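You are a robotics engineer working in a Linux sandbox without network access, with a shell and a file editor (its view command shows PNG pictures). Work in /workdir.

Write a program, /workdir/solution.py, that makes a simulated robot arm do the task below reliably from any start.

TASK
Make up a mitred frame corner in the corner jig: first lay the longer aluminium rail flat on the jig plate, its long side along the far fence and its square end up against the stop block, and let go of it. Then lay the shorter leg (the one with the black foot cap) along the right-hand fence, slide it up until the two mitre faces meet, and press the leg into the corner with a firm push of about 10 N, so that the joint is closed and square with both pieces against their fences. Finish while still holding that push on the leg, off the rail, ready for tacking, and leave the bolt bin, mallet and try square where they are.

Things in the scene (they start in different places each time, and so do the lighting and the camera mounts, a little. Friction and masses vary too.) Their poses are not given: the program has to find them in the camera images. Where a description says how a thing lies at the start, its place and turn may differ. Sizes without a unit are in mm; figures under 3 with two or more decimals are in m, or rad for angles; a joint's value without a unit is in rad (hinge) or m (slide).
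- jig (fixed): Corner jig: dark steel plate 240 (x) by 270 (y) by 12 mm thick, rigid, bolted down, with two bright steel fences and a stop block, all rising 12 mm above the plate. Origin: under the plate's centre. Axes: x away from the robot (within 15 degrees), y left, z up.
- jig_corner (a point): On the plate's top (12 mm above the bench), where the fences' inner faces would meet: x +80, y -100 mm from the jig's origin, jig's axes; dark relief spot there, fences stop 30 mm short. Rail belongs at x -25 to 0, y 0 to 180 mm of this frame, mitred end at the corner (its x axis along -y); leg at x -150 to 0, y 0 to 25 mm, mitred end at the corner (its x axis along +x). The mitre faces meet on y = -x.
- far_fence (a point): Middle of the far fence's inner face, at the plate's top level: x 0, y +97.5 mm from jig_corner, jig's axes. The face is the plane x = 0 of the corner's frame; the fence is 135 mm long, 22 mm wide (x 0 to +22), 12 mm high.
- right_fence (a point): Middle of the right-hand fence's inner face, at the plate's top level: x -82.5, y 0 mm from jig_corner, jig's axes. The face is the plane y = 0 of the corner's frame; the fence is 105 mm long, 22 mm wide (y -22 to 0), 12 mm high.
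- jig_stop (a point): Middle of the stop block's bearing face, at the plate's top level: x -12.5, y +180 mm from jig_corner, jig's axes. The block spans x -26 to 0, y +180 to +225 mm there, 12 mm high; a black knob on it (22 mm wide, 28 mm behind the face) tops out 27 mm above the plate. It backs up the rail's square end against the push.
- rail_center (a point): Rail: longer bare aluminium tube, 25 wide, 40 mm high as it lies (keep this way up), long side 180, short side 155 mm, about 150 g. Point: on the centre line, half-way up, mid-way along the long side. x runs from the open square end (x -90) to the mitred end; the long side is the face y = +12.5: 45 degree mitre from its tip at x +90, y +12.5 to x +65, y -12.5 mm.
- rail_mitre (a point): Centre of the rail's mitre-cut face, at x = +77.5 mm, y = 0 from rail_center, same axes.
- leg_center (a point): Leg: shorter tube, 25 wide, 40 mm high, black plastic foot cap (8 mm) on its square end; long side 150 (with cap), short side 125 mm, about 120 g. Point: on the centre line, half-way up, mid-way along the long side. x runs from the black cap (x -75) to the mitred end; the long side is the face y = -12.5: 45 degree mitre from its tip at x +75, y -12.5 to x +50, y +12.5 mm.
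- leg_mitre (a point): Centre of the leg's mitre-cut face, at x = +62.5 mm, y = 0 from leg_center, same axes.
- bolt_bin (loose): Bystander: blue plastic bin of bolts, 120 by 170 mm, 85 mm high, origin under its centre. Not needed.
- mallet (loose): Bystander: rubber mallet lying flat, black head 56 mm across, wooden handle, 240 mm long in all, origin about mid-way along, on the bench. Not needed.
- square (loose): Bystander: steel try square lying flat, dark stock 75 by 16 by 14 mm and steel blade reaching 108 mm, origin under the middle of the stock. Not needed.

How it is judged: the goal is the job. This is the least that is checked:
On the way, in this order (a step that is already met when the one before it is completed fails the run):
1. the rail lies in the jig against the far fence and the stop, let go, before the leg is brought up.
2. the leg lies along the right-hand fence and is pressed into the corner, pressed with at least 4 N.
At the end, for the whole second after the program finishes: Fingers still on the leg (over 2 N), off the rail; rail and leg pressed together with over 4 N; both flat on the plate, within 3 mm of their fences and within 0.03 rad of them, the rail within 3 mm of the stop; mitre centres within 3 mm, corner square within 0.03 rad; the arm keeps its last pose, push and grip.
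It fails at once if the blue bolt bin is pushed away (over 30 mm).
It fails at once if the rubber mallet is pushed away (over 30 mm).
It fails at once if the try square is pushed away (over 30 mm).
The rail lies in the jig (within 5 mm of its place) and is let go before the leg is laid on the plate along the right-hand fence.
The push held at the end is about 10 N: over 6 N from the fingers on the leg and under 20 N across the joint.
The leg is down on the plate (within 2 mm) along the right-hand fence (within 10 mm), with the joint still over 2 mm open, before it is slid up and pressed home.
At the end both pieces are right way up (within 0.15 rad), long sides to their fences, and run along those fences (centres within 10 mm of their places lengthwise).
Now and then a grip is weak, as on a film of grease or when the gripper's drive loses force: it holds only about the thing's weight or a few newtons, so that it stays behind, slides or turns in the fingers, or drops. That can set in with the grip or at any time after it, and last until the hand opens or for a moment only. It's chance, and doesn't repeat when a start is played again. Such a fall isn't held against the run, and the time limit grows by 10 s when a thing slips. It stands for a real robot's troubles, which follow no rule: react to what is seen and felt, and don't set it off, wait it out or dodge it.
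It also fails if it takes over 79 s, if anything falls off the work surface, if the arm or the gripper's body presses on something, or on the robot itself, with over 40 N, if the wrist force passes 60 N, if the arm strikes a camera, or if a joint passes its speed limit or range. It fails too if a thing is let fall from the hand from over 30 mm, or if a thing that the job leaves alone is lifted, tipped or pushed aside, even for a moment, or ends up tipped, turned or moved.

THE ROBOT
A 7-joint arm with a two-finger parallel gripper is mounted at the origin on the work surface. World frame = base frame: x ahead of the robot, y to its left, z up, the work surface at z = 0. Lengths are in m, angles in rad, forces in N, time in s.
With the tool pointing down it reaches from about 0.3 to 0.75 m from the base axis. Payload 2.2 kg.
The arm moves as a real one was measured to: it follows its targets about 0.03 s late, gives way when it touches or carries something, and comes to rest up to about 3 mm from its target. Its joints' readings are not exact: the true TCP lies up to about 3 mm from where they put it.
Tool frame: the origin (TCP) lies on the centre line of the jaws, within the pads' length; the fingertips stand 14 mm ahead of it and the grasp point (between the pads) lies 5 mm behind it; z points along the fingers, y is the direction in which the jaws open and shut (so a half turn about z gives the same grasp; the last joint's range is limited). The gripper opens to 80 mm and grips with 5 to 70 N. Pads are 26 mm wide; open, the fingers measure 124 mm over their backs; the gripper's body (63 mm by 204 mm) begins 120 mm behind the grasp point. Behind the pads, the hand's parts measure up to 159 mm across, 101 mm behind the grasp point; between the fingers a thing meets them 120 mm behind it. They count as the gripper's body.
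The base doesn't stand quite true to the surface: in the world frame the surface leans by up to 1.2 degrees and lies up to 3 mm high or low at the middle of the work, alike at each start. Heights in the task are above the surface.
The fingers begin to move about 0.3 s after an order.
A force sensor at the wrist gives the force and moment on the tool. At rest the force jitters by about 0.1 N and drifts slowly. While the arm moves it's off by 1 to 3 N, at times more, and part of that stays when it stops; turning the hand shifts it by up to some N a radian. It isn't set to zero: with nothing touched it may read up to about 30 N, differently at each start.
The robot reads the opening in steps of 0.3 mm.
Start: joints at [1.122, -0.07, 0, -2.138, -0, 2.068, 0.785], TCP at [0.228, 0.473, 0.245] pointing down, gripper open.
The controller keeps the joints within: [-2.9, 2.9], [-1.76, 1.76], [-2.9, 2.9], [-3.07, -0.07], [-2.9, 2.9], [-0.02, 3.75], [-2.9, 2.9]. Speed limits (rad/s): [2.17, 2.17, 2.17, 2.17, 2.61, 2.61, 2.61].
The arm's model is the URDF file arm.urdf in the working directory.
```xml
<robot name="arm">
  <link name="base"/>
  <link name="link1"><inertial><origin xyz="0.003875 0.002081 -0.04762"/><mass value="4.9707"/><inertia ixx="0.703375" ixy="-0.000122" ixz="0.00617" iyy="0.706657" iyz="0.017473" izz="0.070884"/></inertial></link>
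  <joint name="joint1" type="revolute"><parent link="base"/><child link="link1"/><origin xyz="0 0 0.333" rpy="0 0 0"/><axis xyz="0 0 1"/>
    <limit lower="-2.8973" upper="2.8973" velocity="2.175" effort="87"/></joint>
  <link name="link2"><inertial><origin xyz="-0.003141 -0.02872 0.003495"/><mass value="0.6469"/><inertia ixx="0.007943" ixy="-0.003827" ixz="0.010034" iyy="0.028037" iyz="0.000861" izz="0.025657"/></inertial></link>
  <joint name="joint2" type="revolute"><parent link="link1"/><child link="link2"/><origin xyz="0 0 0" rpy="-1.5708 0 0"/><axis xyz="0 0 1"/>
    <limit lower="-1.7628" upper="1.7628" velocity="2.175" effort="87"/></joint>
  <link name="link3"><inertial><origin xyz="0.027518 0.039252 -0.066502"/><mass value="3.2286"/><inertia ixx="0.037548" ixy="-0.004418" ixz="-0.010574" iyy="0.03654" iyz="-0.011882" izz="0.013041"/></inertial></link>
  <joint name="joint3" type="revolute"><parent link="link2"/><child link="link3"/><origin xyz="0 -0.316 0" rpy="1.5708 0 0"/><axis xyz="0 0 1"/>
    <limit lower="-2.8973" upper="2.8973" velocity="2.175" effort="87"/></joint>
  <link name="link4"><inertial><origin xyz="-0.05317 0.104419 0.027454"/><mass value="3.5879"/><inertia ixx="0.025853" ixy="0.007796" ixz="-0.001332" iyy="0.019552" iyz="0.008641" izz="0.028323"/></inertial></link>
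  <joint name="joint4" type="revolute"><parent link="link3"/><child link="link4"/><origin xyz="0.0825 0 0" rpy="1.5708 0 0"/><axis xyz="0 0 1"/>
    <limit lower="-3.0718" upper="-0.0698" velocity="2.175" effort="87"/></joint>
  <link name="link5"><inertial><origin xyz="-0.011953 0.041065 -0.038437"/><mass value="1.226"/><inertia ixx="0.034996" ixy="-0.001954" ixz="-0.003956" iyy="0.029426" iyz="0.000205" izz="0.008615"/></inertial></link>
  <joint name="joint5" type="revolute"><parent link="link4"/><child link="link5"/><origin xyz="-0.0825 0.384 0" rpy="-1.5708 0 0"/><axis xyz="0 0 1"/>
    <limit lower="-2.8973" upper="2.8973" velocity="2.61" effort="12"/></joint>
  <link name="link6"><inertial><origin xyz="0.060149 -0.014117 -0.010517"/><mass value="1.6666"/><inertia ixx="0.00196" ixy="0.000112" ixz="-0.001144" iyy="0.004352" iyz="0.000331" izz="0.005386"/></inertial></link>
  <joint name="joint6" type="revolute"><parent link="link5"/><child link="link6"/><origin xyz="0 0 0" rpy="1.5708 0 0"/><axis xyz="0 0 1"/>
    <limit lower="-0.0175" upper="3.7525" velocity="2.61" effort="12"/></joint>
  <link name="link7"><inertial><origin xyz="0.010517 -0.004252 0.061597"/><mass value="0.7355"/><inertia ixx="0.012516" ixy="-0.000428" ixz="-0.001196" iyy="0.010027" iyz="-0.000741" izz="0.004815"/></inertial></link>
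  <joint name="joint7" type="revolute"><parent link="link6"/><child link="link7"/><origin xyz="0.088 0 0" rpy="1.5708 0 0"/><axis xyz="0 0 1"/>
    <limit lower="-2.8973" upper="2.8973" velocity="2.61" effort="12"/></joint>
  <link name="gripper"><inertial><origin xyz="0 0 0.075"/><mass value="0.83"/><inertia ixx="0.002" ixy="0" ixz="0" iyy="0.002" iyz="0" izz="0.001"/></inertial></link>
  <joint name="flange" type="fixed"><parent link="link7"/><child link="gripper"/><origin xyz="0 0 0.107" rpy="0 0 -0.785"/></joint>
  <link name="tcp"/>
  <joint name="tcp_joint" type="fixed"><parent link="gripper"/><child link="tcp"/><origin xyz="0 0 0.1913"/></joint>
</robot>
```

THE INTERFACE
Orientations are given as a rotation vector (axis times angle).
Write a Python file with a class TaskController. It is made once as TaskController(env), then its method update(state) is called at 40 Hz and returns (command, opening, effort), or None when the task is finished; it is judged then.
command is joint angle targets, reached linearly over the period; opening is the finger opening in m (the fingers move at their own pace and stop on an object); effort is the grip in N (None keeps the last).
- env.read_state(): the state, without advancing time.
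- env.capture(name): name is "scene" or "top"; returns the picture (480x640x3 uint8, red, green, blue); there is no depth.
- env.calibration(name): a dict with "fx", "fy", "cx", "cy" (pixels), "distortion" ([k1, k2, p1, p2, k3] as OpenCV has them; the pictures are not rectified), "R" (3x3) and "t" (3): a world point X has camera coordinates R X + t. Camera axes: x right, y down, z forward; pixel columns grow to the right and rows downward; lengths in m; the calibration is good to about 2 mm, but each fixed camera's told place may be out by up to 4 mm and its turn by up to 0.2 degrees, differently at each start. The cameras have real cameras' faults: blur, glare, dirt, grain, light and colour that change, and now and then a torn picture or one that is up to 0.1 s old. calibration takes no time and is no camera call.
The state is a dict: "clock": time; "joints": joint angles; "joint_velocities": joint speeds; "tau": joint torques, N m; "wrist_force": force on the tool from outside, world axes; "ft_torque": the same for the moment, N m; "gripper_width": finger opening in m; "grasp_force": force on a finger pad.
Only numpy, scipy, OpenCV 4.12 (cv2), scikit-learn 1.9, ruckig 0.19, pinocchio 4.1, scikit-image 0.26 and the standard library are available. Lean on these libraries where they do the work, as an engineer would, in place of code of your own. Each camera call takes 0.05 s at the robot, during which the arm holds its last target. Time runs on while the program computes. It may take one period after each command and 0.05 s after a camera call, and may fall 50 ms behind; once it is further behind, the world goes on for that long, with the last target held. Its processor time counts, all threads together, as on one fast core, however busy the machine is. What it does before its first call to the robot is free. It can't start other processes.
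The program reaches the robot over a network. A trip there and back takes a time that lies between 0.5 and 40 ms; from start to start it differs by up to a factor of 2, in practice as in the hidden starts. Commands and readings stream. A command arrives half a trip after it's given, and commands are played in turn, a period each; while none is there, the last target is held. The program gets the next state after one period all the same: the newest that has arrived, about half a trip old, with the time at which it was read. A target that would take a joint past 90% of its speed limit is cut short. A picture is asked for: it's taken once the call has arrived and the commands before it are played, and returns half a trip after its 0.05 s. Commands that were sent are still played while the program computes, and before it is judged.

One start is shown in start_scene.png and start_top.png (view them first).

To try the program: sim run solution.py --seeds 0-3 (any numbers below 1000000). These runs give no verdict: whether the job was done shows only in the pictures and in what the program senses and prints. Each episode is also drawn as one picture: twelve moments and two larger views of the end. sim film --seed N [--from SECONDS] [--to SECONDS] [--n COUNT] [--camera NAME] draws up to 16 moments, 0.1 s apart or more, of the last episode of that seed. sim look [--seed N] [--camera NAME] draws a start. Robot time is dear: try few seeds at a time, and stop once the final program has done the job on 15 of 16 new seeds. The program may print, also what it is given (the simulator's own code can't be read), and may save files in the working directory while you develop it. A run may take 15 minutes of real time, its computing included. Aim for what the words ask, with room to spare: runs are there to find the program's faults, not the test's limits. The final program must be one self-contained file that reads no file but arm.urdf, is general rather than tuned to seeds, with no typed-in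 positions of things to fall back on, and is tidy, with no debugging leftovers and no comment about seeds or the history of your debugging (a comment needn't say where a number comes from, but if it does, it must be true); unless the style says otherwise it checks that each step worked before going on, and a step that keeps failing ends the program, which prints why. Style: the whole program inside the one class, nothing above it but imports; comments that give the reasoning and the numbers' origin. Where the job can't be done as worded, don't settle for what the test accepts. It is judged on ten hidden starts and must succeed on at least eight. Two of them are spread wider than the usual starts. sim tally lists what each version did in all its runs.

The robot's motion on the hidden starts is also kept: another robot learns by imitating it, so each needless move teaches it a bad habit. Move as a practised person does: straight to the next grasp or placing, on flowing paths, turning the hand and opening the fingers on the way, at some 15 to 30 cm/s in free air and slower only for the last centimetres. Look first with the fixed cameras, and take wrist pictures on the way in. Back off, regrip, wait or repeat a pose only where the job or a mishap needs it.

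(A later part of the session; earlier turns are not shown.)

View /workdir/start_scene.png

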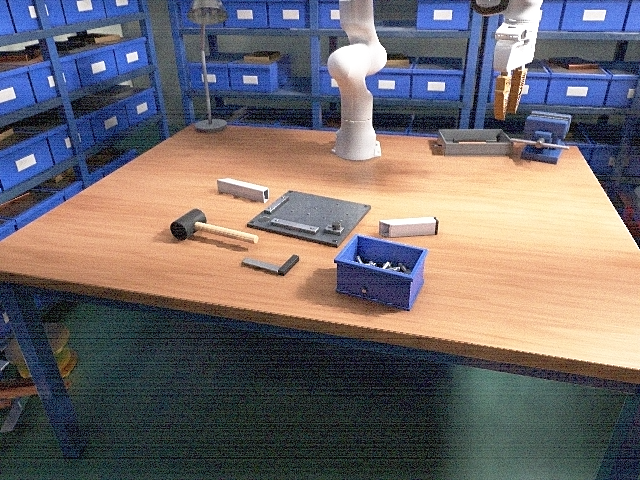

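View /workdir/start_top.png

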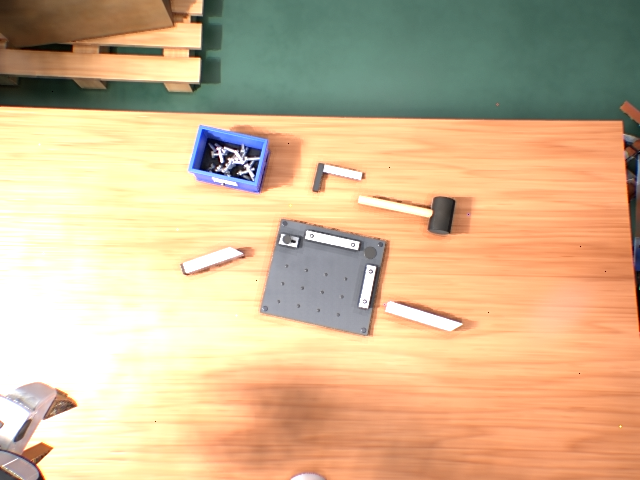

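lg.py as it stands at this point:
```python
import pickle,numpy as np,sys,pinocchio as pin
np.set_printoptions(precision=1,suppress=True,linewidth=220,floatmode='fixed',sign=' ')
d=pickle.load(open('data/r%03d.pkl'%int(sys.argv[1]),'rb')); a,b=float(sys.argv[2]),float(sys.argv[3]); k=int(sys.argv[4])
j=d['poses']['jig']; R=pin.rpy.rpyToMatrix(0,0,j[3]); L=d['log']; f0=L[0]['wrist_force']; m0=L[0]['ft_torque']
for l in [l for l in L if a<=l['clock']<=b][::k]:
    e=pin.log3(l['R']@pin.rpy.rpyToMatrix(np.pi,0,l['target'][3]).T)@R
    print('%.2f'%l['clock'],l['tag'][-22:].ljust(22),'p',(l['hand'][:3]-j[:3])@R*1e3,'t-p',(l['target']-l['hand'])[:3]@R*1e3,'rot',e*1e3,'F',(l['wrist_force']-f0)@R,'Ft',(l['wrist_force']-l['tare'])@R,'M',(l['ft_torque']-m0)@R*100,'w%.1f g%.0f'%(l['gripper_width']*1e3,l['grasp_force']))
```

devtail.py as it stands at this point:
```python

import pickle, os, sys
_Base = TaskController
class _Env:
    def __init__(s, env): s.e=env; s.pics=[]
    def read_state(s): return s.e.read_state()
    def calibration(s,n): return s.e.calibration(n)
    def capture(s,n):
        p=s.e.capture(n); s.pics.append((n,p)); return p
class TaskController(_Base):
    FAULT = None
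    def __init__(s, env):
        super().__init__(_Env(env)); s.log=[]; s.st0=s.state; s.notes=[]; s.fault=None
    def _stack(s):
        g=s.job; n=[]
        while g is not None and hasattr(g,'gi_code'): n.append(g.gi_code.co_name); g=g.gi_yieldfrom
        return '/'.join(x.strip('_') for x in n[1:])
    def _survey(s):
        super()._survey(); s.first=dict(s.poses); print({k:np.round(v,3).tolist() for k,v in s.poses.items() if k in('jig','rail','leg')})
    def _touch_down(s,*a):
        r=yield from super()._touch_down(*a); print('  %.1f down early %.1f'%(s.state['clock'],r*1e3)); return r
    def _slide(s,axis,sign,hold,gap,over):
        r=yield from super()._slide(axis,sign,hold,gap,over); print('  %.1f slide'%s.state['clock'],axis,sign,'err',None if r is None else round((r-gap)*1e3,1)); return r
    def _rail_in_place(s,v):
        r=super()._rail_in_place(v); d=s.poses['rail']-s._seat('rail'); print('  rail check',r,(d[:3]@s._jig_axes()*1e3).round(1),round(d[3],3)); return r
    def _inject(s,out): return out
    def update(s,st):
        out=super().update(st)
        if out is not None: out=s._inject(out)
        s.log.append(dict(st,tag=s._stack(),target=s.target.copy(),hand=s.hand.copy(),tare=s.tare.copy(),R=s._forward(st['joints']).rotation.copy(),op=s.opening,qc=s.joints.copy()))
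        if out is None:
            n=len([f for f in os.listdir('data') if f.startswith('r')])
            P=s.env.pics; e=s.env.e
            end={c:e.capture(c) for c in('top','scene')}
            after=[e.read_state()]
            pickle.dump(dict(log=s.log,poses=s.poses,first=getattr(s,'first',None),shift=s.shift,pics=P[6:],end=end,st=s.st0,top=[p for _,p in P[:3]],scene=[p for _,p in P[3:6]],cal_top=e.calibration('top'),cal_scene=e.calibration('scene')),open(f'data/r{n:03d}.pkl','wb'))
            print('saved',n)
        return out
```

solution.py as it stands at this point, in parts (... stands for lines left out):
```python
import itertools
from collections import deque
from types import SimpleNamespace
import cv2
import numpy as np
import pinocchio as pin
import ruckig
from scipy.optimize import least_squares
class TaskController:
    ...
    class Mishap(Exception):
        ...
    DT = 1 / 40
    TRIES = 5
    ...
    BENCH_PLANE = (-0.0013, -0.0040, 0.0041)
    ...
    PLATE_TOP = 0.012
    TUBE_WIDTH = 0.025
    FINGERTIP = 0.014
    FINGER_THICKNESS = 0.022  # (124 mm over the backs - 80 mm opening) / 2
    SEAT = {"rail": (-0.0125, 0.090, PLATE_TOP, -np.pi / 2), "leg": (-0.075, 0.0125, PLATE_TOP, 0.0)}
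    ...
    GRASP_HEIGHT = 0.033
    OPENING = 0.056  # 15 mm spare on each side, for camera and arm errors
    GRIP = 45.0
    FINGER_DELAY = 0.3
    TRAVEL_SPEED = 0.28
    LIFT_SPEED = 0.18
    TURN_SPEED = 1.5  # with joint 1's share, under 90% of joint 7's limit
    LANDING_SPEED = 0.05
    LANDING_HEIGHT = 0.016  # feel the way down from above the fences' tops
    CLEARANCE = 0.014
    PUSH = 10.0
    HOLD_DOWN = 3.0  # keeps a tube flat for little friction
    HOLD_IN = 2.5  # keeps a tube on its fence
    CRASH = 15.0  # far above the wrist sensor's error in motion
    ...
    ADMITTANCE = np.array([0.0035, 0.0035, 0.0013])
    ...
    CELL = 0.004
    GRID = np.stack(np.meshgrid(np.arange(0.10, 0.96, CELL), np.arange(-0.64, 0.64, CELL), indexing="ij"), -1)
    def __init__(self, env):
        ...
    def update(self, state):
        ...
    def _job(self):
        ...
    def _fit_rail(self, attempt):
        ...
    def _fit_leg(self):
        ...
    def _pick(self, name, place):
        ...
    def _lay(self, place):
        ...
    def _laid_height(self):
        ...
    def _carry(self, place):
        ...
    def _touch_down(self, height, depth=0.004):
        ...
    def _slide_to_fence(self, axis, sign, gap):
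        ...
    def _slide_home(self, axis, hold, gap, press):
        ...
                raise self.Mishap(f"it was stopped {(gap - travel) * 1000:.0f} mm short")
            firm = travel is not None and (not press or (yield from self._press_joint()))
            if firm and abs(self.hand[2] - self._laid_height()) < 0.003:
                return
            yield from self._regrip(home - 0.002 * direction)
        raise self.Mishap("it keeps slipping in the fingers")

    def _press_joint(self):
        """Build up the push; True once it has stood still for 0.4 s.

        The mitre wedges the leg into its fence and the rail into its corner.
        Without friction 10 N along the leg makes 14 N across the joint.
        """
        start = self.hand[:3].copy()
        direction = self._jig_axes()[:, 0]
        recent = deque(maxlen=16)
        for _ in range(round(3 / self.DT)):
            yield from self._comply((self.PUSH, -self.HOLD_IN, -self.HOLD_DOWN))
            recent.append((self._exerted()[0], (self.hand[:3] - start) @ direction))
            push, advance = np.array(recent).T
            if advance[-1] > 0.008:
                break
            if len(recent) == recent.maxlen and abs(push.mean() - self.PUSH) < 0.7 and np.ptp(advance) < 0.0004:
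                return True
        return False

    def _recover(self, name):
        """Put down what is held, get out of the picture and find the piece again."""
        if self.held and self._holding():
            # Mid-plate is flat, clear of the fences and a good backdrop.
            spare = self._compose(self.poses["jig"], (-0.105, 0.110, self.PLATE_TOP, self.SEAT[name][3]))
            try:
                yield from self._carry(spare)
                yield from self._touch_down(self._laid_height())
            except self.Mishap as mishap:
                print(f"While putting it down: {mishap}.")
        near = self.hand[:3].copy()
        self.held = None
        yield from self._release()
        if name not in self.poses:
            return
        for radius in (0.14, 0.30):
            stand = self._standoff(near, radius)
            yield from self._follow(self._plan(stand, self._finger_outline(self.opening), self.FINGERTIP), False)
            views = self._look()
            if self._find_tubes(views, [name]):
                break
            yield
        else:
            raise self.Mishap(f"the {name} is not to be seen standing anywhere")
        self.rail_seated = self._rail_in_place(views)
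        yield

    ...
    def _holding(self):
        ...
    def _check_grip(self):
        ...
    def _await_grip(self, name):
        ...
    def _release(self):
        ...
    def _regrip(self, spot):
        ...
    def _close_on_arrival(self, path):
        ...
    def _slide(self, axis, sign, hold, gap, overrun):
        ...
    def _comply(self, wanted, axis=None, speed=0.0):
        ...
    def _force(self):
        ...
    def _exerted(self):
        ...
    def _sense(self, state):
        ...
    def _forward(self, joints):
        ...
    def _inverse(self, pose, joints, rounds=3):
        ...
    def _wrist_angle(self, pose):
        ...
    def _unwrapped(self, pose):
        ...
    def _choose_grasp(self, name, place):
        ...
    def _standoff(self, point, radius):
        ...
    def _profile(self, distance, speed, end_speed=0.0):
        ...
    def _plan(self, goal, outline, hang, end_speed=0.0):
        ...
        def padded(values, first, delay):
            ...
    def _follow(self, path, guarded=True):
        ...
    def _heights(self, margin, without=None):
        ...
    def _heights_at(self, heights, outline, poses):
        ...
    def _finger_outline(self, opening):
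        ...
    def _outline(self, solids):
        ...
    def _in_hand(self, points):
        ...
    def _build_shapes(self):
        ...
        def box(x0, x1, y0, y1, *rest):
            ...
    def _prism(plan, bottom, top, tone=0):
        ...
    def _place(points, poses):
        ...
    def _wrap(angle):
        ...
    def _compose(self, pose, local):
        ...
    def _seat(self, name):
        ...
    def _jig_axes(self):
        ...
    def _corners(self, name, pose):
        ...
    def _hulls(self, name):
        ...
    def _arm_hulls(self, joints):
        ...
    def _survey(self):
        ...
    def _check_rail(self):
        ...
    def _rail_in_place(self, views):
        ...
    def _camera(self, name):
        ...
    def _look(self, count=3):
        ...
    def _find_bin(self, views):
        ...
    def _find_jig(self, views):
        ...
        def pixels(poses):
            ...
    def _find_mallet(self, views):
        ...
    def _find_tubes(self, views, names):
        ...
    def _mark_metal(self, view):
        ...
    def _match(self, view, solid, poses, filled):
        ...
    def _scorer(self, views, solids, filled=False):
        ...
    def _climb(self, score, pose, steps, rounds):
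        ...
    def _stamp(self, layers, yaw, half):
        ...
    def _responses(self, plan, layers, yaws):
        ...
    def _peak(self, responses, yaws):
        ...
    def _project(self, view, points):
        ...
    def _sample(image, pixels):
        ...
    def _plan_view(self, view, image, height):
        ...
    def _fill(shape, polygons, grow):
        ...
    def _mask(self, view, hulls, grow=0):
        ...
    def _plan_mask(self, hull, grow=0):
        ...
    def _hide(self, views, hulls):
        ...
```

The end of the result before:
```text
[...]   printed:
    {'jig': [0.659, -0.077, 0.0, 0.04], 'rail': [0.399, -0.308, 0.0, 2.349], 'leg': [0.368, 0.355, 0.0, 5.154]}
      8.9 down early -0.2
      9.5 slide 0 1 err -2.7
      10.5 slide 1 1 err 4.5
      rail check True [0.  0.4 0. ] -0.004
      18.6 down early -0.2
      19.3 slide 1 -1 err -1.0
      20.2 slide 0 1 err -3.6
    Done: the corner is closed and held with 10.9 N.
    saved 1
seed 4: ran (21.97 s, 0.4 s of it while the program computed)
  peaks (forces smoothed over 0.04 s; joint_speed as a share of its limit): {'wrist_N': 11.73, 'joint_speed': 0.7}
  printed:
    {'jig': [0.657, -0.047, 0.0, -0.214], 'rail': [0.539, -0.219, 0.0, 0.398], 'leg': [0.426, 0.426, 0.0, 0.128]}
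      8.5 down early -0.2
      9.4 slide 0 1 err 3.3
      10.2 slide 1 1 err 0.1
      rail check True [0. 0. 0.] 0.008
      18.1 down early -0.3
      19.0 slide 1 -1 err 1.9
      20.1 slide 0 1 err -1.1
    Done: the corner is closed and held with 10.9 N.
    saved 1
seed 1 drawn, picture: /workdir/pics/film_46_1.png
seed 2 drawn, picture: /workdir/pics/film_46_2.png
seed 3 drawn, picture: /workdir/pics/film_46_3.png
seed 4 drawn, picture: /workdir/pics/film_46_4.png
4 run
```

```bash
cd /workdir; python3 lg.py 2 8.8 12.4 5; python3 lg.py 2 14.5 17 6;  python3 lg.py 2 18.5 31 5; sed -i "s/n=len(\[f for f in os.listdir('data') if f.startswith('r')\])/import time; n=int(time.time()*1000)%1000000/" devtail.py; sim film --seed 1 --from 8 --to 22.6 --n 16 --camera scene
```

View /workdir/pics/film_46_1.png

```text
8.82 _rail/lay/carry/follow p [-33.2  72.1  79.6] t-p [ 5.9  5.5 -1.8] rot [ 3.7 -3.8 32.8] F [-0.2  1.1 -1.4] Ft [-0.2  1.2 -1.5] M [ 43.6 -26.9  15.5] w22.8 g45
8.94 _rail/lay/carry/follow p [-25.3  84.8  74.6] t-p [ 2.6  0.3 -4.5] rot [ 3.8 -1.7 13.2] F [-1.1  2.6 -1.8] Ft [-1.2  2.6 -1.9] M [ 40.0 -32.3  16.7] w22.8 g45
9.07 _rail/lay/carry/follow p [-23.4  87.9  65.1] t-p [ 1.8 -0.9 -2.5] rot [ 4.0  3.0  2.1] F [-0.7  1.5 -2.0] Ft [-0.8  1.5 -2.1] M [ 28.1 -22.1  18.5] w22.8 g45
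9.19 /touch_down/touch_down p [-22.5  87.2  57.6] t-p [ 1.0 -0.2 -0.9] rot [ 3.4  1.5 -0.4] F [-0.6  0.8 -1.6] Ft [ 0.2 -0.7  0.2] M [ 20.2 -21.6  18.7] w22.8 g45
9.32 /touch_down/touch_down p [-22.5  87.2  53.6] t-p [ 1.0 -0.2 -1.0] rot [ 3.4  1.7 -0.4] F [-0.9  1.3 -1.9] Ft [-0.1 -0.1 -0.2] M [ 23.9 -20.0  19.3] w22.8 g45
9.44 /touch_down/touch_down p [-22.4  87.1  50.3] t-p [ 0.9 -0.1 -0.4] rot [ 3.3  1.7 -0.5] F [-1.2  1.3 -1.3] Ft [-0.2 -0.1  0.4] M [ 23.3 -19.9  19.4] w22.8 g45
9.57 /touch_down/touch_down p [-22.3  87.1  47.6] t-p [ 0.8 -0.1  0.3] rot [ 3.3  1.6 -0.5] F [-0.8  1.3 -1.5] Ft [ 0.1  0.1  0.2] M [ 22.9 -19.8  18.5] w22.8 g45
9.69 /touch_down/touch_down p [-22.2  87.1  46.3] t-p [ 0.7 -0.1 -0.0] rot [ 3.3  1.5 -0.5] F [-0.5  1.1 -1.4] Ft [ 0.5 -0.1  0.3] M [ 24.0 -20.5  19.0] w22.8 g45
9.82 /touch_down/touch_down p [-22.2  87.1  44.7] t-p [ 0.7 -0.1 -0.2] rot [ 3.3  1.6 -0.5] F [-0.7  1.0 -1.1] Ft [ 0.3 -0.3  0.6] M [ 22.8 -19.4  19.2] w22.8 g45
9.94 /touch_down/touch_down p [-21.9  87.1  43.7] t-p [ 0.4 -0.1 -1.0] rot [ 3.2  0.5 -0.5] F [-1.6  1.5  2.3] Ft [-0.6  0.3  3.9] M [23.6 -4.3 17.6] w22.8 g45
10.07 nce/slide/slide/comply p [-21.9  87.1  43.7] t-p [ 2.4 -0.1 -0.9] rot [ 3.2  0.5 -0.4] F [-1.9  1.0  2.2] Ft [-0.9 -0.1  3.7] M [ 11.4  11.0  17.1] w22.8 g45
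10.19 nce/slide/slide/comply p [-19.7  87.2  43.7] t-p [ 2.8 -0.2 -0.8] rot [ 2.9 -1.9 -0.5] F [-1.6  1.5  3.0] Ft [-0.6  0.3  4.5] M [ 13.7   9.1  19.5] w22.8 g45
10.32 nce/slide/slide/comply p [-16.5  87.4  43.7] t-p [ 2.1 -0.4 -0.6] rot [ 1.8 -2.9 -0.3] F [-1.2  0.5  2.3] Ft [-0.2 -0.7  3.8] M [ 17.4   6.6  19.0] w22.8 g45
10.44 nce/slide/slide/comply p [-14.2  87.5  43.7] t-p [ 2.3 -0.5 -0.5] rot [ 1.4 -0.9 -0.4] F [-1.7  1.0  2.4] Ft [-0.7 -0.2  4.0] M [ 22.4   5.6  19.1] w22.8 g45
10.57 nce/slide/slide/comply p [-12.2  87.4  43.7] t-p [ 2.8 -0.4 -0.3] rot [ 1.1  0.9 -1.4] F [-2.2  1.2  0.6] Ft [-1.2  0.0  2.1] M [ 24.0  19.1  10.3] w22.8 g45
10.69 nce/slide/slide/comply p [-11.8  87.5  43.8] t-p [ 4.9 -0.5 -0.2] rot [ 1.2  6.1 -2.3] F [-5.9  1.0  3.1] Ft [-4.9 -0.2  4.6] M [  26.2  130.4    4.1] w22.8 g45
10.82 ome/slide/slide/comply p [-11.7  87.5  43.9] t-p [ 3.9  1.1 -0.0] rot [ 1.0  9.4 -2.2] F [-7.2  0.8  3.2] Ft [-6.2 -0.4  4.7] M [  12.2  178.0    5.1] w22.8 g45
10.94 ome/slide/slide/comply p [-11.7  87.7  43.9] t-p [ 2.5  3.3  0.4] rot [-1.1  8.1 -2.2] F [-6.2 -1.0  3.7] Ft [-5.2 -2.2  5.3] M [-33.9 151.5   7.3] w22.8 g45
11.07 ome/slide/slide/comply p [-12.0  90.4  43.8] t-p [ 1.8  3.2  0.7] rot [-2.0  1.1 -2.1] F [-5.3 -0.1  2.6] Ft [-4.3 -1.3  4.2] M [-6.3 94.3  3.2] w22.8 g45
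11.19 ome/slide/slide/comply p [-12.1  91.1  43.8] t-p [ 1.7  5.0  0.8] rot [-4.6 -2.2 -1.8] F [-3.5 -3.3  1.3] Ft [-2.5 -4.5  2.9] M [-94.2  66.6   8.7] w22.8 g45
11.32 fit_rail/release       p [-12.1  91.2  43.8] t-p [ 1.3  4.4  0.6] rot [-4.9 -2.3 -1.8] F [-3.6 -4.7  1.8] Ft [-2.6 -5.9  3.4] M [-134.1   73.9    9.9] w22.8 g45
11.44 fit_rail/release       p [-12.1  91.0  43.8] t-p [ 0.6  2.1  0.3] rot [-5.0 -2.1 -1.9] F [-2.7 -2.4  1.3] Ft [-1.7 -3.6  2.8] M [-58.1  44.6   9.0] w22.8 g45
11.57 fit_rail/release       p [-12.2  90.9  43.8] t-p [ 0.1  0.3  0.0] rot [-3.5 -2.0 -2.8] F [-1.5  0.2  0.5] Ft [-0.4 -1.0  2.1] M [11.9 -2.0 15.2] w22.8 g45
11.69 fit_rail/release       p [-12.3  90.8  43.7] t-p [ 0.2  0.4  0.1] rot [-1.5 -2.0 -2.2] F [-1.1  0.9 -0.2] Ft [-0.1 -0.3  1.4] M [ 24.6 -19.0  18.9] w28.9 g0
11.82 lose_on_arrival/follow p [-12.4  90.8  43.4] t-p [ 0.3  0.4  0.8] rot [-1.4 -1.6 -2.2] F [-1.0  1.1 -0.2] Ft [ 0.0 -0.1  1.4] M [ 27.6 -18.2  18.7] w41.0 g0
11.94 lose_on_arrival/follow p [-12.0  90.8  43.7] t-p [-0.0  0.4  4.8] rot [-1.5 -2.3 -2.2] F [-1.0  0.7 -0.2] Ft [ 0.0 -0.5  1.3] M [ 24.9 -18.4  19.2] w53.1 g0
12.07 lose_on_arrival/follow p [-11.0  90.7  48.3] t-p [-1.1  0.5 10.2] rot [-1.6 -3.9 -2.1] F [-0.4  1.5 -1.7] Ft [ 0.7  0.3 -0.2] M [ 26.5 -21.8  18.6] w55.8 g0
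12.19 lose_on_arrival/follow p [-10.8  90.8  61.3] t-p [-1.3  0.4  8.5] rot [-1.6 -4.3 -2.1] F [-1.5  1.9  0.9] Ft [-0.5  0.7  2.4] M [ 25.6 -22.1  19.0] w56.1 g0
12.32 lose_on_arrival/follow p [-11.4  90.9  74.2] t-p [-0.7  0.3  3.5] rot [-1.4 -3.5 -2.0] F [-0.8  0.6  0.3] Ft [ 0.2 -0.5  1.9] M [ 25.1 -19.2  18.6] w56.1 g0
14.52 lose_on_arrival/follow p [-280.9  402.5   54.4] t-p [ 1.2  1.4 -8.5] rot [-3.3  2.5 -1.9] F [-1.4  1.1 -0.1] Ft [-0.4 -0.1  1.5] M [17.3 -0.1 -1.9] w56.1 g0
14.67 lose_on_arrival/follow p [-280.2  402.6   37.9] t-p [ 0.5  1.3 -2.7] rot [-3.0  2.0 -2.0] F [-0.4 -0.0 -0.5] Ft [ 0.6 -1.2  1.0] M [17.6  0.3 -2.5] w56.1 g0
14.82 lose_on_arrival/follow p [-279.9  402.8   32.2] t-p [ 0.2  1.1  0.8] rot [-2.2  0.7 -2.0] F [-0.9 -0.0 -0.5] Ft [ 0.1 -1.2  1.0] M [19.1 -0.6 -1.6] w56.1 g0
15.12 it_leg/pick/await_grip p [-279.8  402.9   32.2] t-p [ 0.1  1.0  0.8] rot [-2.0  0.5 -2.0] F [-0.9  0.3  0.1] Ft [ 0.1 -0.9  1.6] M [19.1 -1.3 -3.7] w38.0 g0
15.27 it_leg/pick/await_grip p [-279.7  402.9   32.2] t-p [ 0.1  1.0  0.8] rot [-1.9  0.4 -2.0] F [-0.9  0.2 -0.5] Ft [ 0.1 -1.0  1.1] M [13.9 -0.9 -3.3] w22.8 g28
15.42 t_leg/lay/carry/follow p [-279.7  402.9   32.2] t-p [ 0.1  0.9  1.6] rot [-1.9  0.4 -1.9] F [-0.8 -0.0 -0.2] Ft [ 0.2 -1.2  1.4] M [16.3  1.8 -1.7] w22.8 g45
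15.57 t_leg/lay/carry/follow p [-279.3  403.2   33.2] t-p [-0.0 -0.0  8.2] rot [-1.0 -0.9 -2.5] F [-1.0  0.3 -2.4] Ft [-0.0 -0.9 -0.8] M [19.9  0.9 -2.2] w22.8 g45
15.72 t_leg/lay/carry/follow p [-278.0  402.1   44.9] t-p [ 1.9 -6.1 13.9] rot [-0.1 -3.0 -5.3] F [-1.3  1.5 -3.1] Ft [-0.3  0.3 -1.6] M [31.1  5.9 -2.1] w22.8 g45
15.87 t_leg/lay/carry/follow p [-272.2  390.4   67.8] t-p [  5.3 -14.7  11.1] rot [  0.3  -3.5 -11.5] F [-2.2  1.1 -0.9] Ft [-1.2 -0.1  0.7] M [41.1  8.7 -4.2] w22.8 g45
16.02 t_leg/lay/carry/follow p [-259.6  361.4   87.1] t-p [  7.5 -18.5   6.5] rot [ -0.1  -2.4 -17.0] F [-1.0  0.7 -0.8] Ft [-0.0 -0.5  0.8] M [30.0  3.8 -2.7] w22.8 g45
16.17 t_leg/lay/carry/follow p [-243.9  323.3   96.7] t-p [  8.9 -18.2   1.3] rot [ -0.2  -1.9 -18.9] F [-1.3  2.5  0.2] Ft [-0.3  1.3  1.8] M [18.8  2.7 -2.8] w22.8 g45
16.32 t_leg/lay/carry/follow p [-227.5  284.4   97.9] t-p [  9.7 -17.6   0.3] rot [ -0.1  -2.2 -18.9] F [ 0.3  0.8 -0.6] Ft [ 1.3 -0.4  1.0] M [15.9  2.7 -3.1] w22.8 g45
16.47 t_leg/lay/carry/follow p [-210.5  246.6   97.1] t-p [  9.9 -17.9   1.1] rot [ -0.2  -2.5 -18.7] F [-1.1  0.6 -3.5] Ft [-0.1 -0.6 -1.9] M [18.7  1.7 -4.3] w22.8 g45
16.62 t_leg/lay/carry/follow p [-193.2  208.3   97.3] t-p [  9.9 -17.9   0.9] rot [ -0.3  -2.9 -18.8] F [ 0.4 -0.8 -1.4] Ft [ 1.4 -1.9  0.2] M [16.7  0.8 -4.5] w22.8 g45
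16.77 t_leg/lay/carry/follow p [-176.3  170.2   97.3] t-p [ 10.2 -18.0   0.9] rot [ -0.5  -3.2 -18.7] F [-0.6 -0.0 -0.8] Ft [ 0.4 -1.2  0.8] M [16.8  2.9 -5.3] w22.8 g45
16.92 t_leg/lay/carry/follow p [-159.1  132.1   97.1] t-p [ 10.4 -18.2   1.1] rot [ -0.6  -3.5 -18.6] F [ 0.9 -0.5 -0.2] Ft [ 1.9 -1.7  1.3] M [16.6  2.7 -4.8] w22.8 g45
18.52 /touch_down/touch_down p [-108.0   21.4   48.8] t-p [ 1.0  0.1 -0.0] rot [ 0.4  3.0 -2.7] F [-0.7  0.2 -1.1] Ft [-0.6  0.2  0.4] M [13.2  1.3 -3.9] w22.8 g45
18.64 /touch_down/touch_down p [-108.0   21.4   47.4] t-p [ 1.0  0.1 -0.4] rot [ 0.3  2.9 -2.7] F [-0.5 -0.2 -1.0] Ft [-0.4 -0.2  0.3] M [13.2  1.0 -4.5] w22.8 g45
18.77 /touch_down/touch_down p [-108.0   21.4   45.9] t-p [ 1.0  0.1 -0.6] rot [ 0.3  3.1 -2.7] F [-0.6  0.3 -0.9] Ft [-0.4  0.3  0.1] M [13.8  1.5 -4.5] w22.8 g45
18.89 nce/slide/slide/comply p [-108.0   21.4   44.1] t-p [ 1.0 -0.0 -0.1] rot [ 0.3  2.8 -2.7] F [-3.9  0.5  8.4] Ft [-3.4  0.5  9.4] M [28.3 93.2 -6.1] w22.8 g45
19.02 nce/slide/slide/comply p [-107.6   21.0   44.1] t-p [ 0.6 -2.1 -0.2] rot [-0.1  1.3 -2.5] F [-0.4  0.3 -0.3] Ft [ 0.1  0.3  0.7] M [21.7 -5.5 -4.5] w22.8 g45
19.14 nce/slide/slide/comply p [-107.9   18.6   44.1] t-p [ 0.9 -2.1 -0.5] rot [-0.3  0.4 -2.7] F [-0.6 -0.1  0.6] Ft [-0.1 -0.1  1.6] M [30.2 -2.8 -3.5] w22.8 g45
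19.27 nce/slide/slide/comply p [-108.2   15.4   44.0] t-p [ 1.2 -1.5 -0.6] rot [-0.4 -0.1 -2.8] F [-0.4  0.1  1.2] Ft [ 0.1  0.1  2.2] M [32.0  5.9 -4.9] w22.8 g45
19.39 nce/slide/slide/comply p [-107.9   13.3   44.0] t-p [ 0.9 -1.8 -0.7] rot [-0.6 -0.9 -2.6] F [-0.5  0.2  1.7] Ft [ 0.0  0.2  2.7] M [38.4 11.0 -4.2] w22.8 g45
19.52 nce/slide/slide/comply p [-107.6   10.8   44.0] t-p [ 0.6 -1.9 -0.7] rot [-0.8 -1.7 -2.6] F [-0.7  0.9  2.1] Ft [-0.2  0.9  3.1] M [40.2 11.8 -5.3] w22.8 g45
19.64 nce/slide/slide/comply p [-107.6    9.5   44.1] t-p [ 0.6 -3.1 -0.7] rot [ 0.6 -1.1 -2.6] F [-0.9  2.9  2.6] Ft [-0.3  2.9  3.5] M [106.8   8.4 -11.2] w22.8 g45
19.77 ome/slide/slide/comply p [-107.5    9.4   44.1] t-p [ 0.7 -4.7 -0.6] rot [ 1.8  0.4 -2.5] F [-1.0  5.5  2.6] Ft [-0.5  5.5  3.5] M [188.0  15.3 -12.8] w22.8 g45
19.89 ome/slide/slide/comply p [-107.4    9.4   44.1] t-p [ 4.3 -3.3 -0.6] rot [ 3.5  1.3 -2.4] F [-2.8  5.0  2.7] Ft [-2.2  5.0  3.7] M [159.5  57.8 -11.2] w22.8 g45
20.02 ome/slide/slide/comply p [-103.5    9.4   44.1] t-p [ 6.1 -2.6 -0.5] rot [ 3.6 -0.3 -1.2] F [-2.8  3.8  2.0] Ft [-2.3  3.8  3.0] M [128.2  53.8 -15.2] w22.8 g45
20.14 ome/slide/slide/comply p [-96.7   9.5  44.1] t-p [ 4.8 -2.3 -0.4] rot [ 2.7 -1.3 -1.3] F [-2.0  2.9  2.9] Ft [-1.5  2.9  3.9] M [ 95.0  44.8 -14.0] w22.8 g45
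20.27 ome/slide/slide/comply p [-91.1   9.5  44.1] t-p [ 3.0 -2.1 -0.3] rot [ 1.3 -0.7 -1.4] F [-0.7  2.9  2.0] Ft [-0.1  2.9  3.0] M [ 84.4  36.5 -14.8] w22.8 g45
20.39 ome/slide/slide/comply p [-87.9   9.5  44.1] t-p [ 2.4 -2.2 -0.3] rot [ 0.8 -0.1 -1.5] F [-1.6  2.2  2.3] Ft [-1.1  2.2  3.2] M [ 86.0  36.2 -15.2] w22.8 g45
20.52 ome/slide/slide/comply p [-86.1   9.5  44.1] t-p [ 3.1 -2.1 -0.3] rot [ 0.8 -0.0 -1.7] F [-1.9  2.5  2.1] Ft [-1.4  2.5  3.1] M [ 88.7  38.8 -16.4] w22.8 g45
20.64 ome/slide/slide/comply p [-84.5   9.5  44.1] t-p [ 3.9 -2.3 -0.3] rot [ 0.6  2.4 -1.8] F [-4.7  2.6  3.5] Ft [-4.2  2.6  4.5] M [ 86.9 113.3 -16.8] w22.8 g45
20.77 ome/slide/slide/comply p [-84.3   9.4  44.2] t-p [ 6.2 -2.2 -0.1] rot [ 1.5  7.0 -1.7] F [-7.2  2.6  4.0] Ft [-6.7  2.6  5.0] M [ 94.5 181.4 -15.5] w22.8 g45
20.89 ome/press_joint/comply p [-84.1   9.4  44.2] t-p [ 6.9 -2.2  0.2] rot [ 1.5  9.2 -1.6] F [-9.4  2.5  4.1] Ft [-8.9  2.5  5.1] M [ 93.3 242.5 -14.8] w22.8 g45
21.02 ome/press_joint/comply p [-84.1   9.4  44.3] t-p [ 7.4 -2.2  0.5] rot [ 1.5  9.2 -1.6] F [-9.7  2.5  4.2] Ft [-9.2  2.5  5.2] M [ 94.8 250.8 -13.7] w22.8 g45
21.14 ome/press_joint/comply p [-84.0   9.4  44.3] t-p [ 7.3 -2.1  0.9] rot [ 1.4  8.9 -1.6] F [-11.3   2.8   5.0] Ft [-10.7   2.8   6.0] M [103.3 299.8 -15.1] w22.8 g45
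picture: /workdir/pics/part_0_1.png
```

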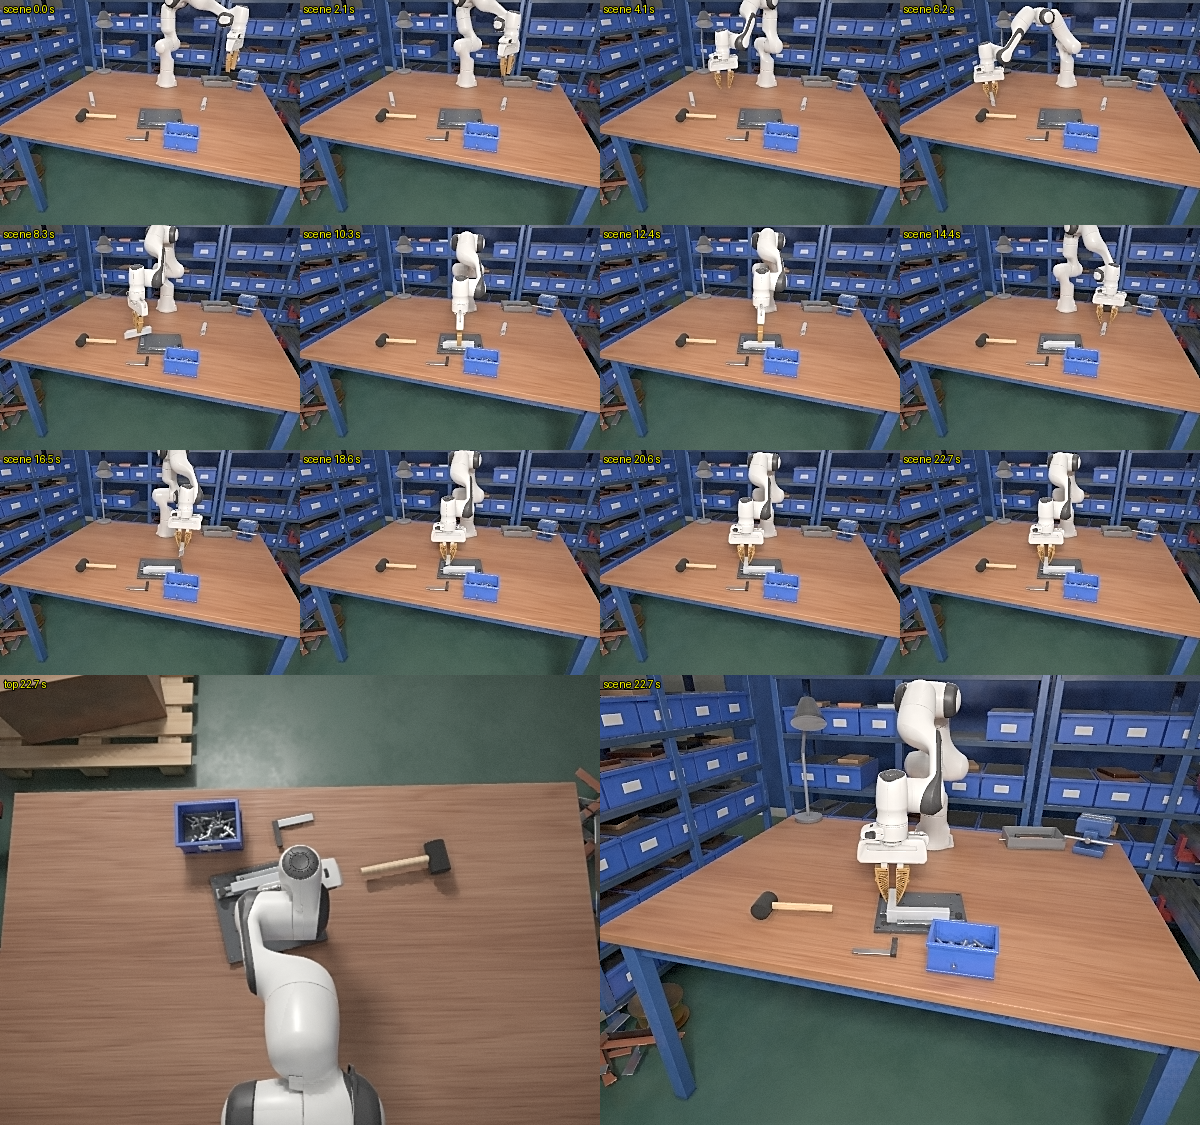

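```bash
cd /workdir; cat > edl.py <<'E'
s=open('solution.py').read()
def rep(a,b):
    global s
    assert s.count(a)==1,(s.count(a),a); s=s.replace(a,b)
def cut(a,b,new):
    global s
    i=s.index(a); j=s.index(b,i); s=s[:i]+new+s[j:]
def save(): open('solution.py','w').write(s)
E
cat > ed.py <<'E'
from edl import *
cut("    def _press_joint","    def _recover",'''    def _press_joint(self):
        """Build up the push until it stands steady; False if the grip gives way.

        The mitre wedges the leg into its fence and the rail into its corner.
        Without friction 10 N along the leg makes 14 N across the joint.
        """
        start = self.hand[:3].copy()
        direction = self._jig_axes()[:, 0]
        recent = deque(maxlen=16)
        for _ in range(round(3 / self.DT)):
            yield from self._comply((self.PUSH, -self.HOLD_IN, -self.HOLD_DOWN))
            recent.append((self._exerted()[0], (self.hand[:3] - start) @ direction))
            push, advance = np.array(recent).T
            if advance[-1] > 0.008:
                return False
            still = len(recent) == recent.maxlen and np.ptp(advance) < 0.0004
            if still and np.abs(push - self.PUSH).max() < 0.8 and np.linalg.norm(self.tilt) < 0.005:
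                return True
        return still and abs(push.mean() - self.PUSH) < 1.5

''')
save()
E
python3 ed.py; cat solution.py devtail.py > dev.py; sim run dev.py --seeds 5-12 | grep -v "drawn\|printed"
```

```text
seed 5: ran (19.83 s, 0.42 s of it while the program computed)
  peaks (forces smoothed over 0.04 s; joint_speed as a share of its limit): {'wrist_N': 12.24, 'joint_speed': 0.62}
    {'jig': [0.555, -0.117, 0.0, -0.111], 'rail': [0.483, 0.201, 0.0, 5.659], 'leg': [0.415, -0.376, 0.0, 4.821]}
      7.0 down early -0.1
      7.8 slide 0 1 err -0.3
      8.5 slide 1 1 err -0.6
      rail check True [-0.7  1.1  0. ] -0.004
      15.7 down early -0.3
      16.3 slide 1 -1 err -1.5
      17.5 slide 0 1 err 0.4
    Done: the corner is closed and held with 9.6 N.
    saved 7780
seed 6: ran (24.69 s, 0.62 s of it while the program computed)
  peaks (forces smoothed over 0.04 s; joint_speed as a share of its limit): {'wrist_N': 12.13, 'joint_speed': 0.73}
    {'jig': [0.599, -0.114, 0.0, -0.064], 'rail': [0.474, 0.321, 0.0, 2.285], 'leg': [0.438, -0.259, 0.0, 5.807]}
    At 4.5 s, rail: it has slipped out of the fingers.
      rail check False [-139.7  339.2  -12. ] 3.92
      12.9 down early -0.2
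      13.7 slide 0 1 err -0.7
      14.3 slide 1 1 err -2.0
      rail check True [-1.5  0.   0. ] 0.007
      20.7 down early -0.2
      21.5 slide 1 -1 err 1.0
      22.6 slide 0 1 err -1.4
    Done: the corner is closed and held with 9.8 N.
    saved 23465
seed 7: ran (22.56 s, 0.57 s of it while the program computed)
  peaks (forces smoothed over 0.04 s; joint_speed as a share of its limit): {'wrist_N': 11.57, 'joint_speed': 0.49}
    {'jig': [0.689, -0.027, 0.0, -0.138], 'rail': [0.376, -0.255, 0.0, 4.4], 'leg': [0.4, 0.445, 0.0, 0.052]}
      8.7 down early -0.1
      9.4 slide 0 1 err 1.3
      10.2 slide 1 1 err -0.2
      rail check True [-0.4  0.4  0. ] 0.009
      18.4 down early -0.3
      19.3 slide 1 -1 err 3.3
      20.4 slide 0 1 err -1.5
    Done: the corner is closed and held with 9.5 N.
    saved 9356
seed 8: ran (19.39 s, 0.51 s of it while the program computed)
  peaks (forces smoothed over 0.04 s; joint_speed as a share of its limit): {'wrist_N': 12.01, 'joint_speed': 0.69}
    {'jig': [0.59, -0.031, 0.0, 0.142], 'rail': [0.417, 0.282, 0.0, 3.654], 'leg': [0.404, -0.341, 0.0, 1.105]}
      6.5 down early -0.2
      7.2 slide 0 1 err -0.4
      8.1 slide 1 1 err 1.7
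      rail check True [0.  0.6 0. ] 0.0
      15.4 down early -0.3
      16.1 slide 1 -1 err -1.4
      17.1 slide 0 1 err -3.8
    Done: the corner is closed and held with 9.6 N.
    saved 7667
seed 9: ran (67.13 s, 1.21 s of it while the program computed)
  peaks (forces smoothed over 0.04 s; joint_speed as a share of its limit): {'wrist_N': 15.92, 'joint_speed': 0.56}
    {'jig': [0.577, -0.088, 0.0, 0.136], 'rail': [0.489, 0.421, 0.0, 4.835], 'leg': [0.459, -0.264, 0.0, 3.344]}
      7.0 down early -0.3
      7.5 slide 0 1 err -5.9
      8.2 slide 1 1 err 0.1
      rail check True [-0.7  1.4  0. ] -0.004
    At 12.3 s, leg: it has slipped out of the fingers.
      rail check True [-0.5  1.1  0. ] -0.0
      rail check True [-0.3  0.7  0. ] 0.0
      21.1 down early 24.4
    At 21.1 s, leg: it came down on something 24 mm too high.
      23.3 down early 21.8
      rail check True [-0.9  1.4  0. ] 0.004
      rail check True [1.2 1.1 0. ] -0.015
      32.0 down early -1.0
      32.9 slide 1 -1 err 2.3
      34.6 slide 0 1 err None
    At 34.6 s, leg: it has moved in the fingers; gripping afresh.
      37.9 slide 0 1 err None
    At 37.9 s, leg: it has moved in the fingers; gripping afresh.
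      41.0 slide 0 1 err None
    At 41.0 s, leg: it has moved in the fingers; gripping afresh.
      43.5 slide 0 1 err None
    At 43.5 s, leg: it has moved in the fingers; gripping afresh.
    At 45.0 s, leg: it keeps slipping in the fingers.
      47.4 down early 23.2
      rail check False [0.8 3.4 0. ] 3.112
    At 54.7 s, rail: it has slipped out of the fingers.
      rail check False [-75.9 -14.3   0. ] 7.161
    At 62.6 s, rail: the hand met something on its way.
    While putting it down: the hand met something on its way.
      rail check False [-6.   1.2  0. ] -0.023
    Stopped: the job failed 5 times.
    saved 128699
seed 10: ran (31.42 s, 0.47 s of it while the program computed)
  peaks (forces smoothed over 0.04 s; joint_speed as a share of its limit): {'wrist_N': 11.91, 'joint_speed': 0.68}
    {'jig': [0.691, -0.154, 0.0, -0.176], 'rail': [0.407, -0.206, 0.0, 1.025], 'leg': [0.494, 0.299, 0.0, 4.671]}
      8.1 down early 8.8
    At 8.1 s, rail: it came down on something 9 mm too high.
      10.2 down early -0.2
      rail check False [-91.7  32.9   0. ] 6.283
      17.4 down early 0.0
      18.2 slide 0 1 err -0.1
      18.9 slide 1 1 err 0.6
      rail check True [-1.3  1.1  0. ] 0.003
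      27.4 down early -0.1
      28.4 slide 1 -1 err 5.6
      29.2 slide 0 1 err -8.0
    Done: the corner is closed and held with 9.6 N.
    saved 54933
seed 11: ran (20.1 s, 0.3 s of it while the program computed)
  peaks (forces smoothed over 0.04 s; joint_speed as a share of its limit): {'wrist_N': 12.3, 'joint_speed': 0.52}
    {'jig': [0.609, -0.189, 0.0, -0.237], 'rail': [0.43, 0.308, 0.0, 3.253], 'leg': [0.605, -0.342, 0.0, 4.14]}
      6.9 down early -0.1
      7.8 slide 0 1 err 2.5
      8.6 slide 1 1 err 1.5
      rail check True [0.5 3.  0. ] 0.005
      15.4 down early -0.3
      16.1 slide 1 -1 err -1.3
      17.7 slide 0 1 err 9.7
    Done: the corner is closed and held with 9.7 N.
    saved 50548
seed 12: ran (21.49 s, 0.32 s of it while the program computed)
  peaks (forces smoothed over 0.04 s; joint_speed as a share of its limit): {'wrist_N': 11.67, 'joint_speed': 0.72}
    {'jig': [0.653, 0.044, 0.0, -0.162], 'rail': [0.544, -0.233, 0.0, 4.184], 'leg': [0.375, 0.379, 0.0, 3.504]}
      8.2 down early -0.1
      9.0 slide 0 1 err 0.2
      9.9 slide 1 1 err 2.5
      rail check True [0. 0. 0.] 0.007
      17.6 down early -0.2
      18.6 slide 1 -1 err 3.9
      19.4 slide 0 1 err -7.1
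    Done: the corner is closed and held with 9.9 N.
    saved 55032
8 run
```

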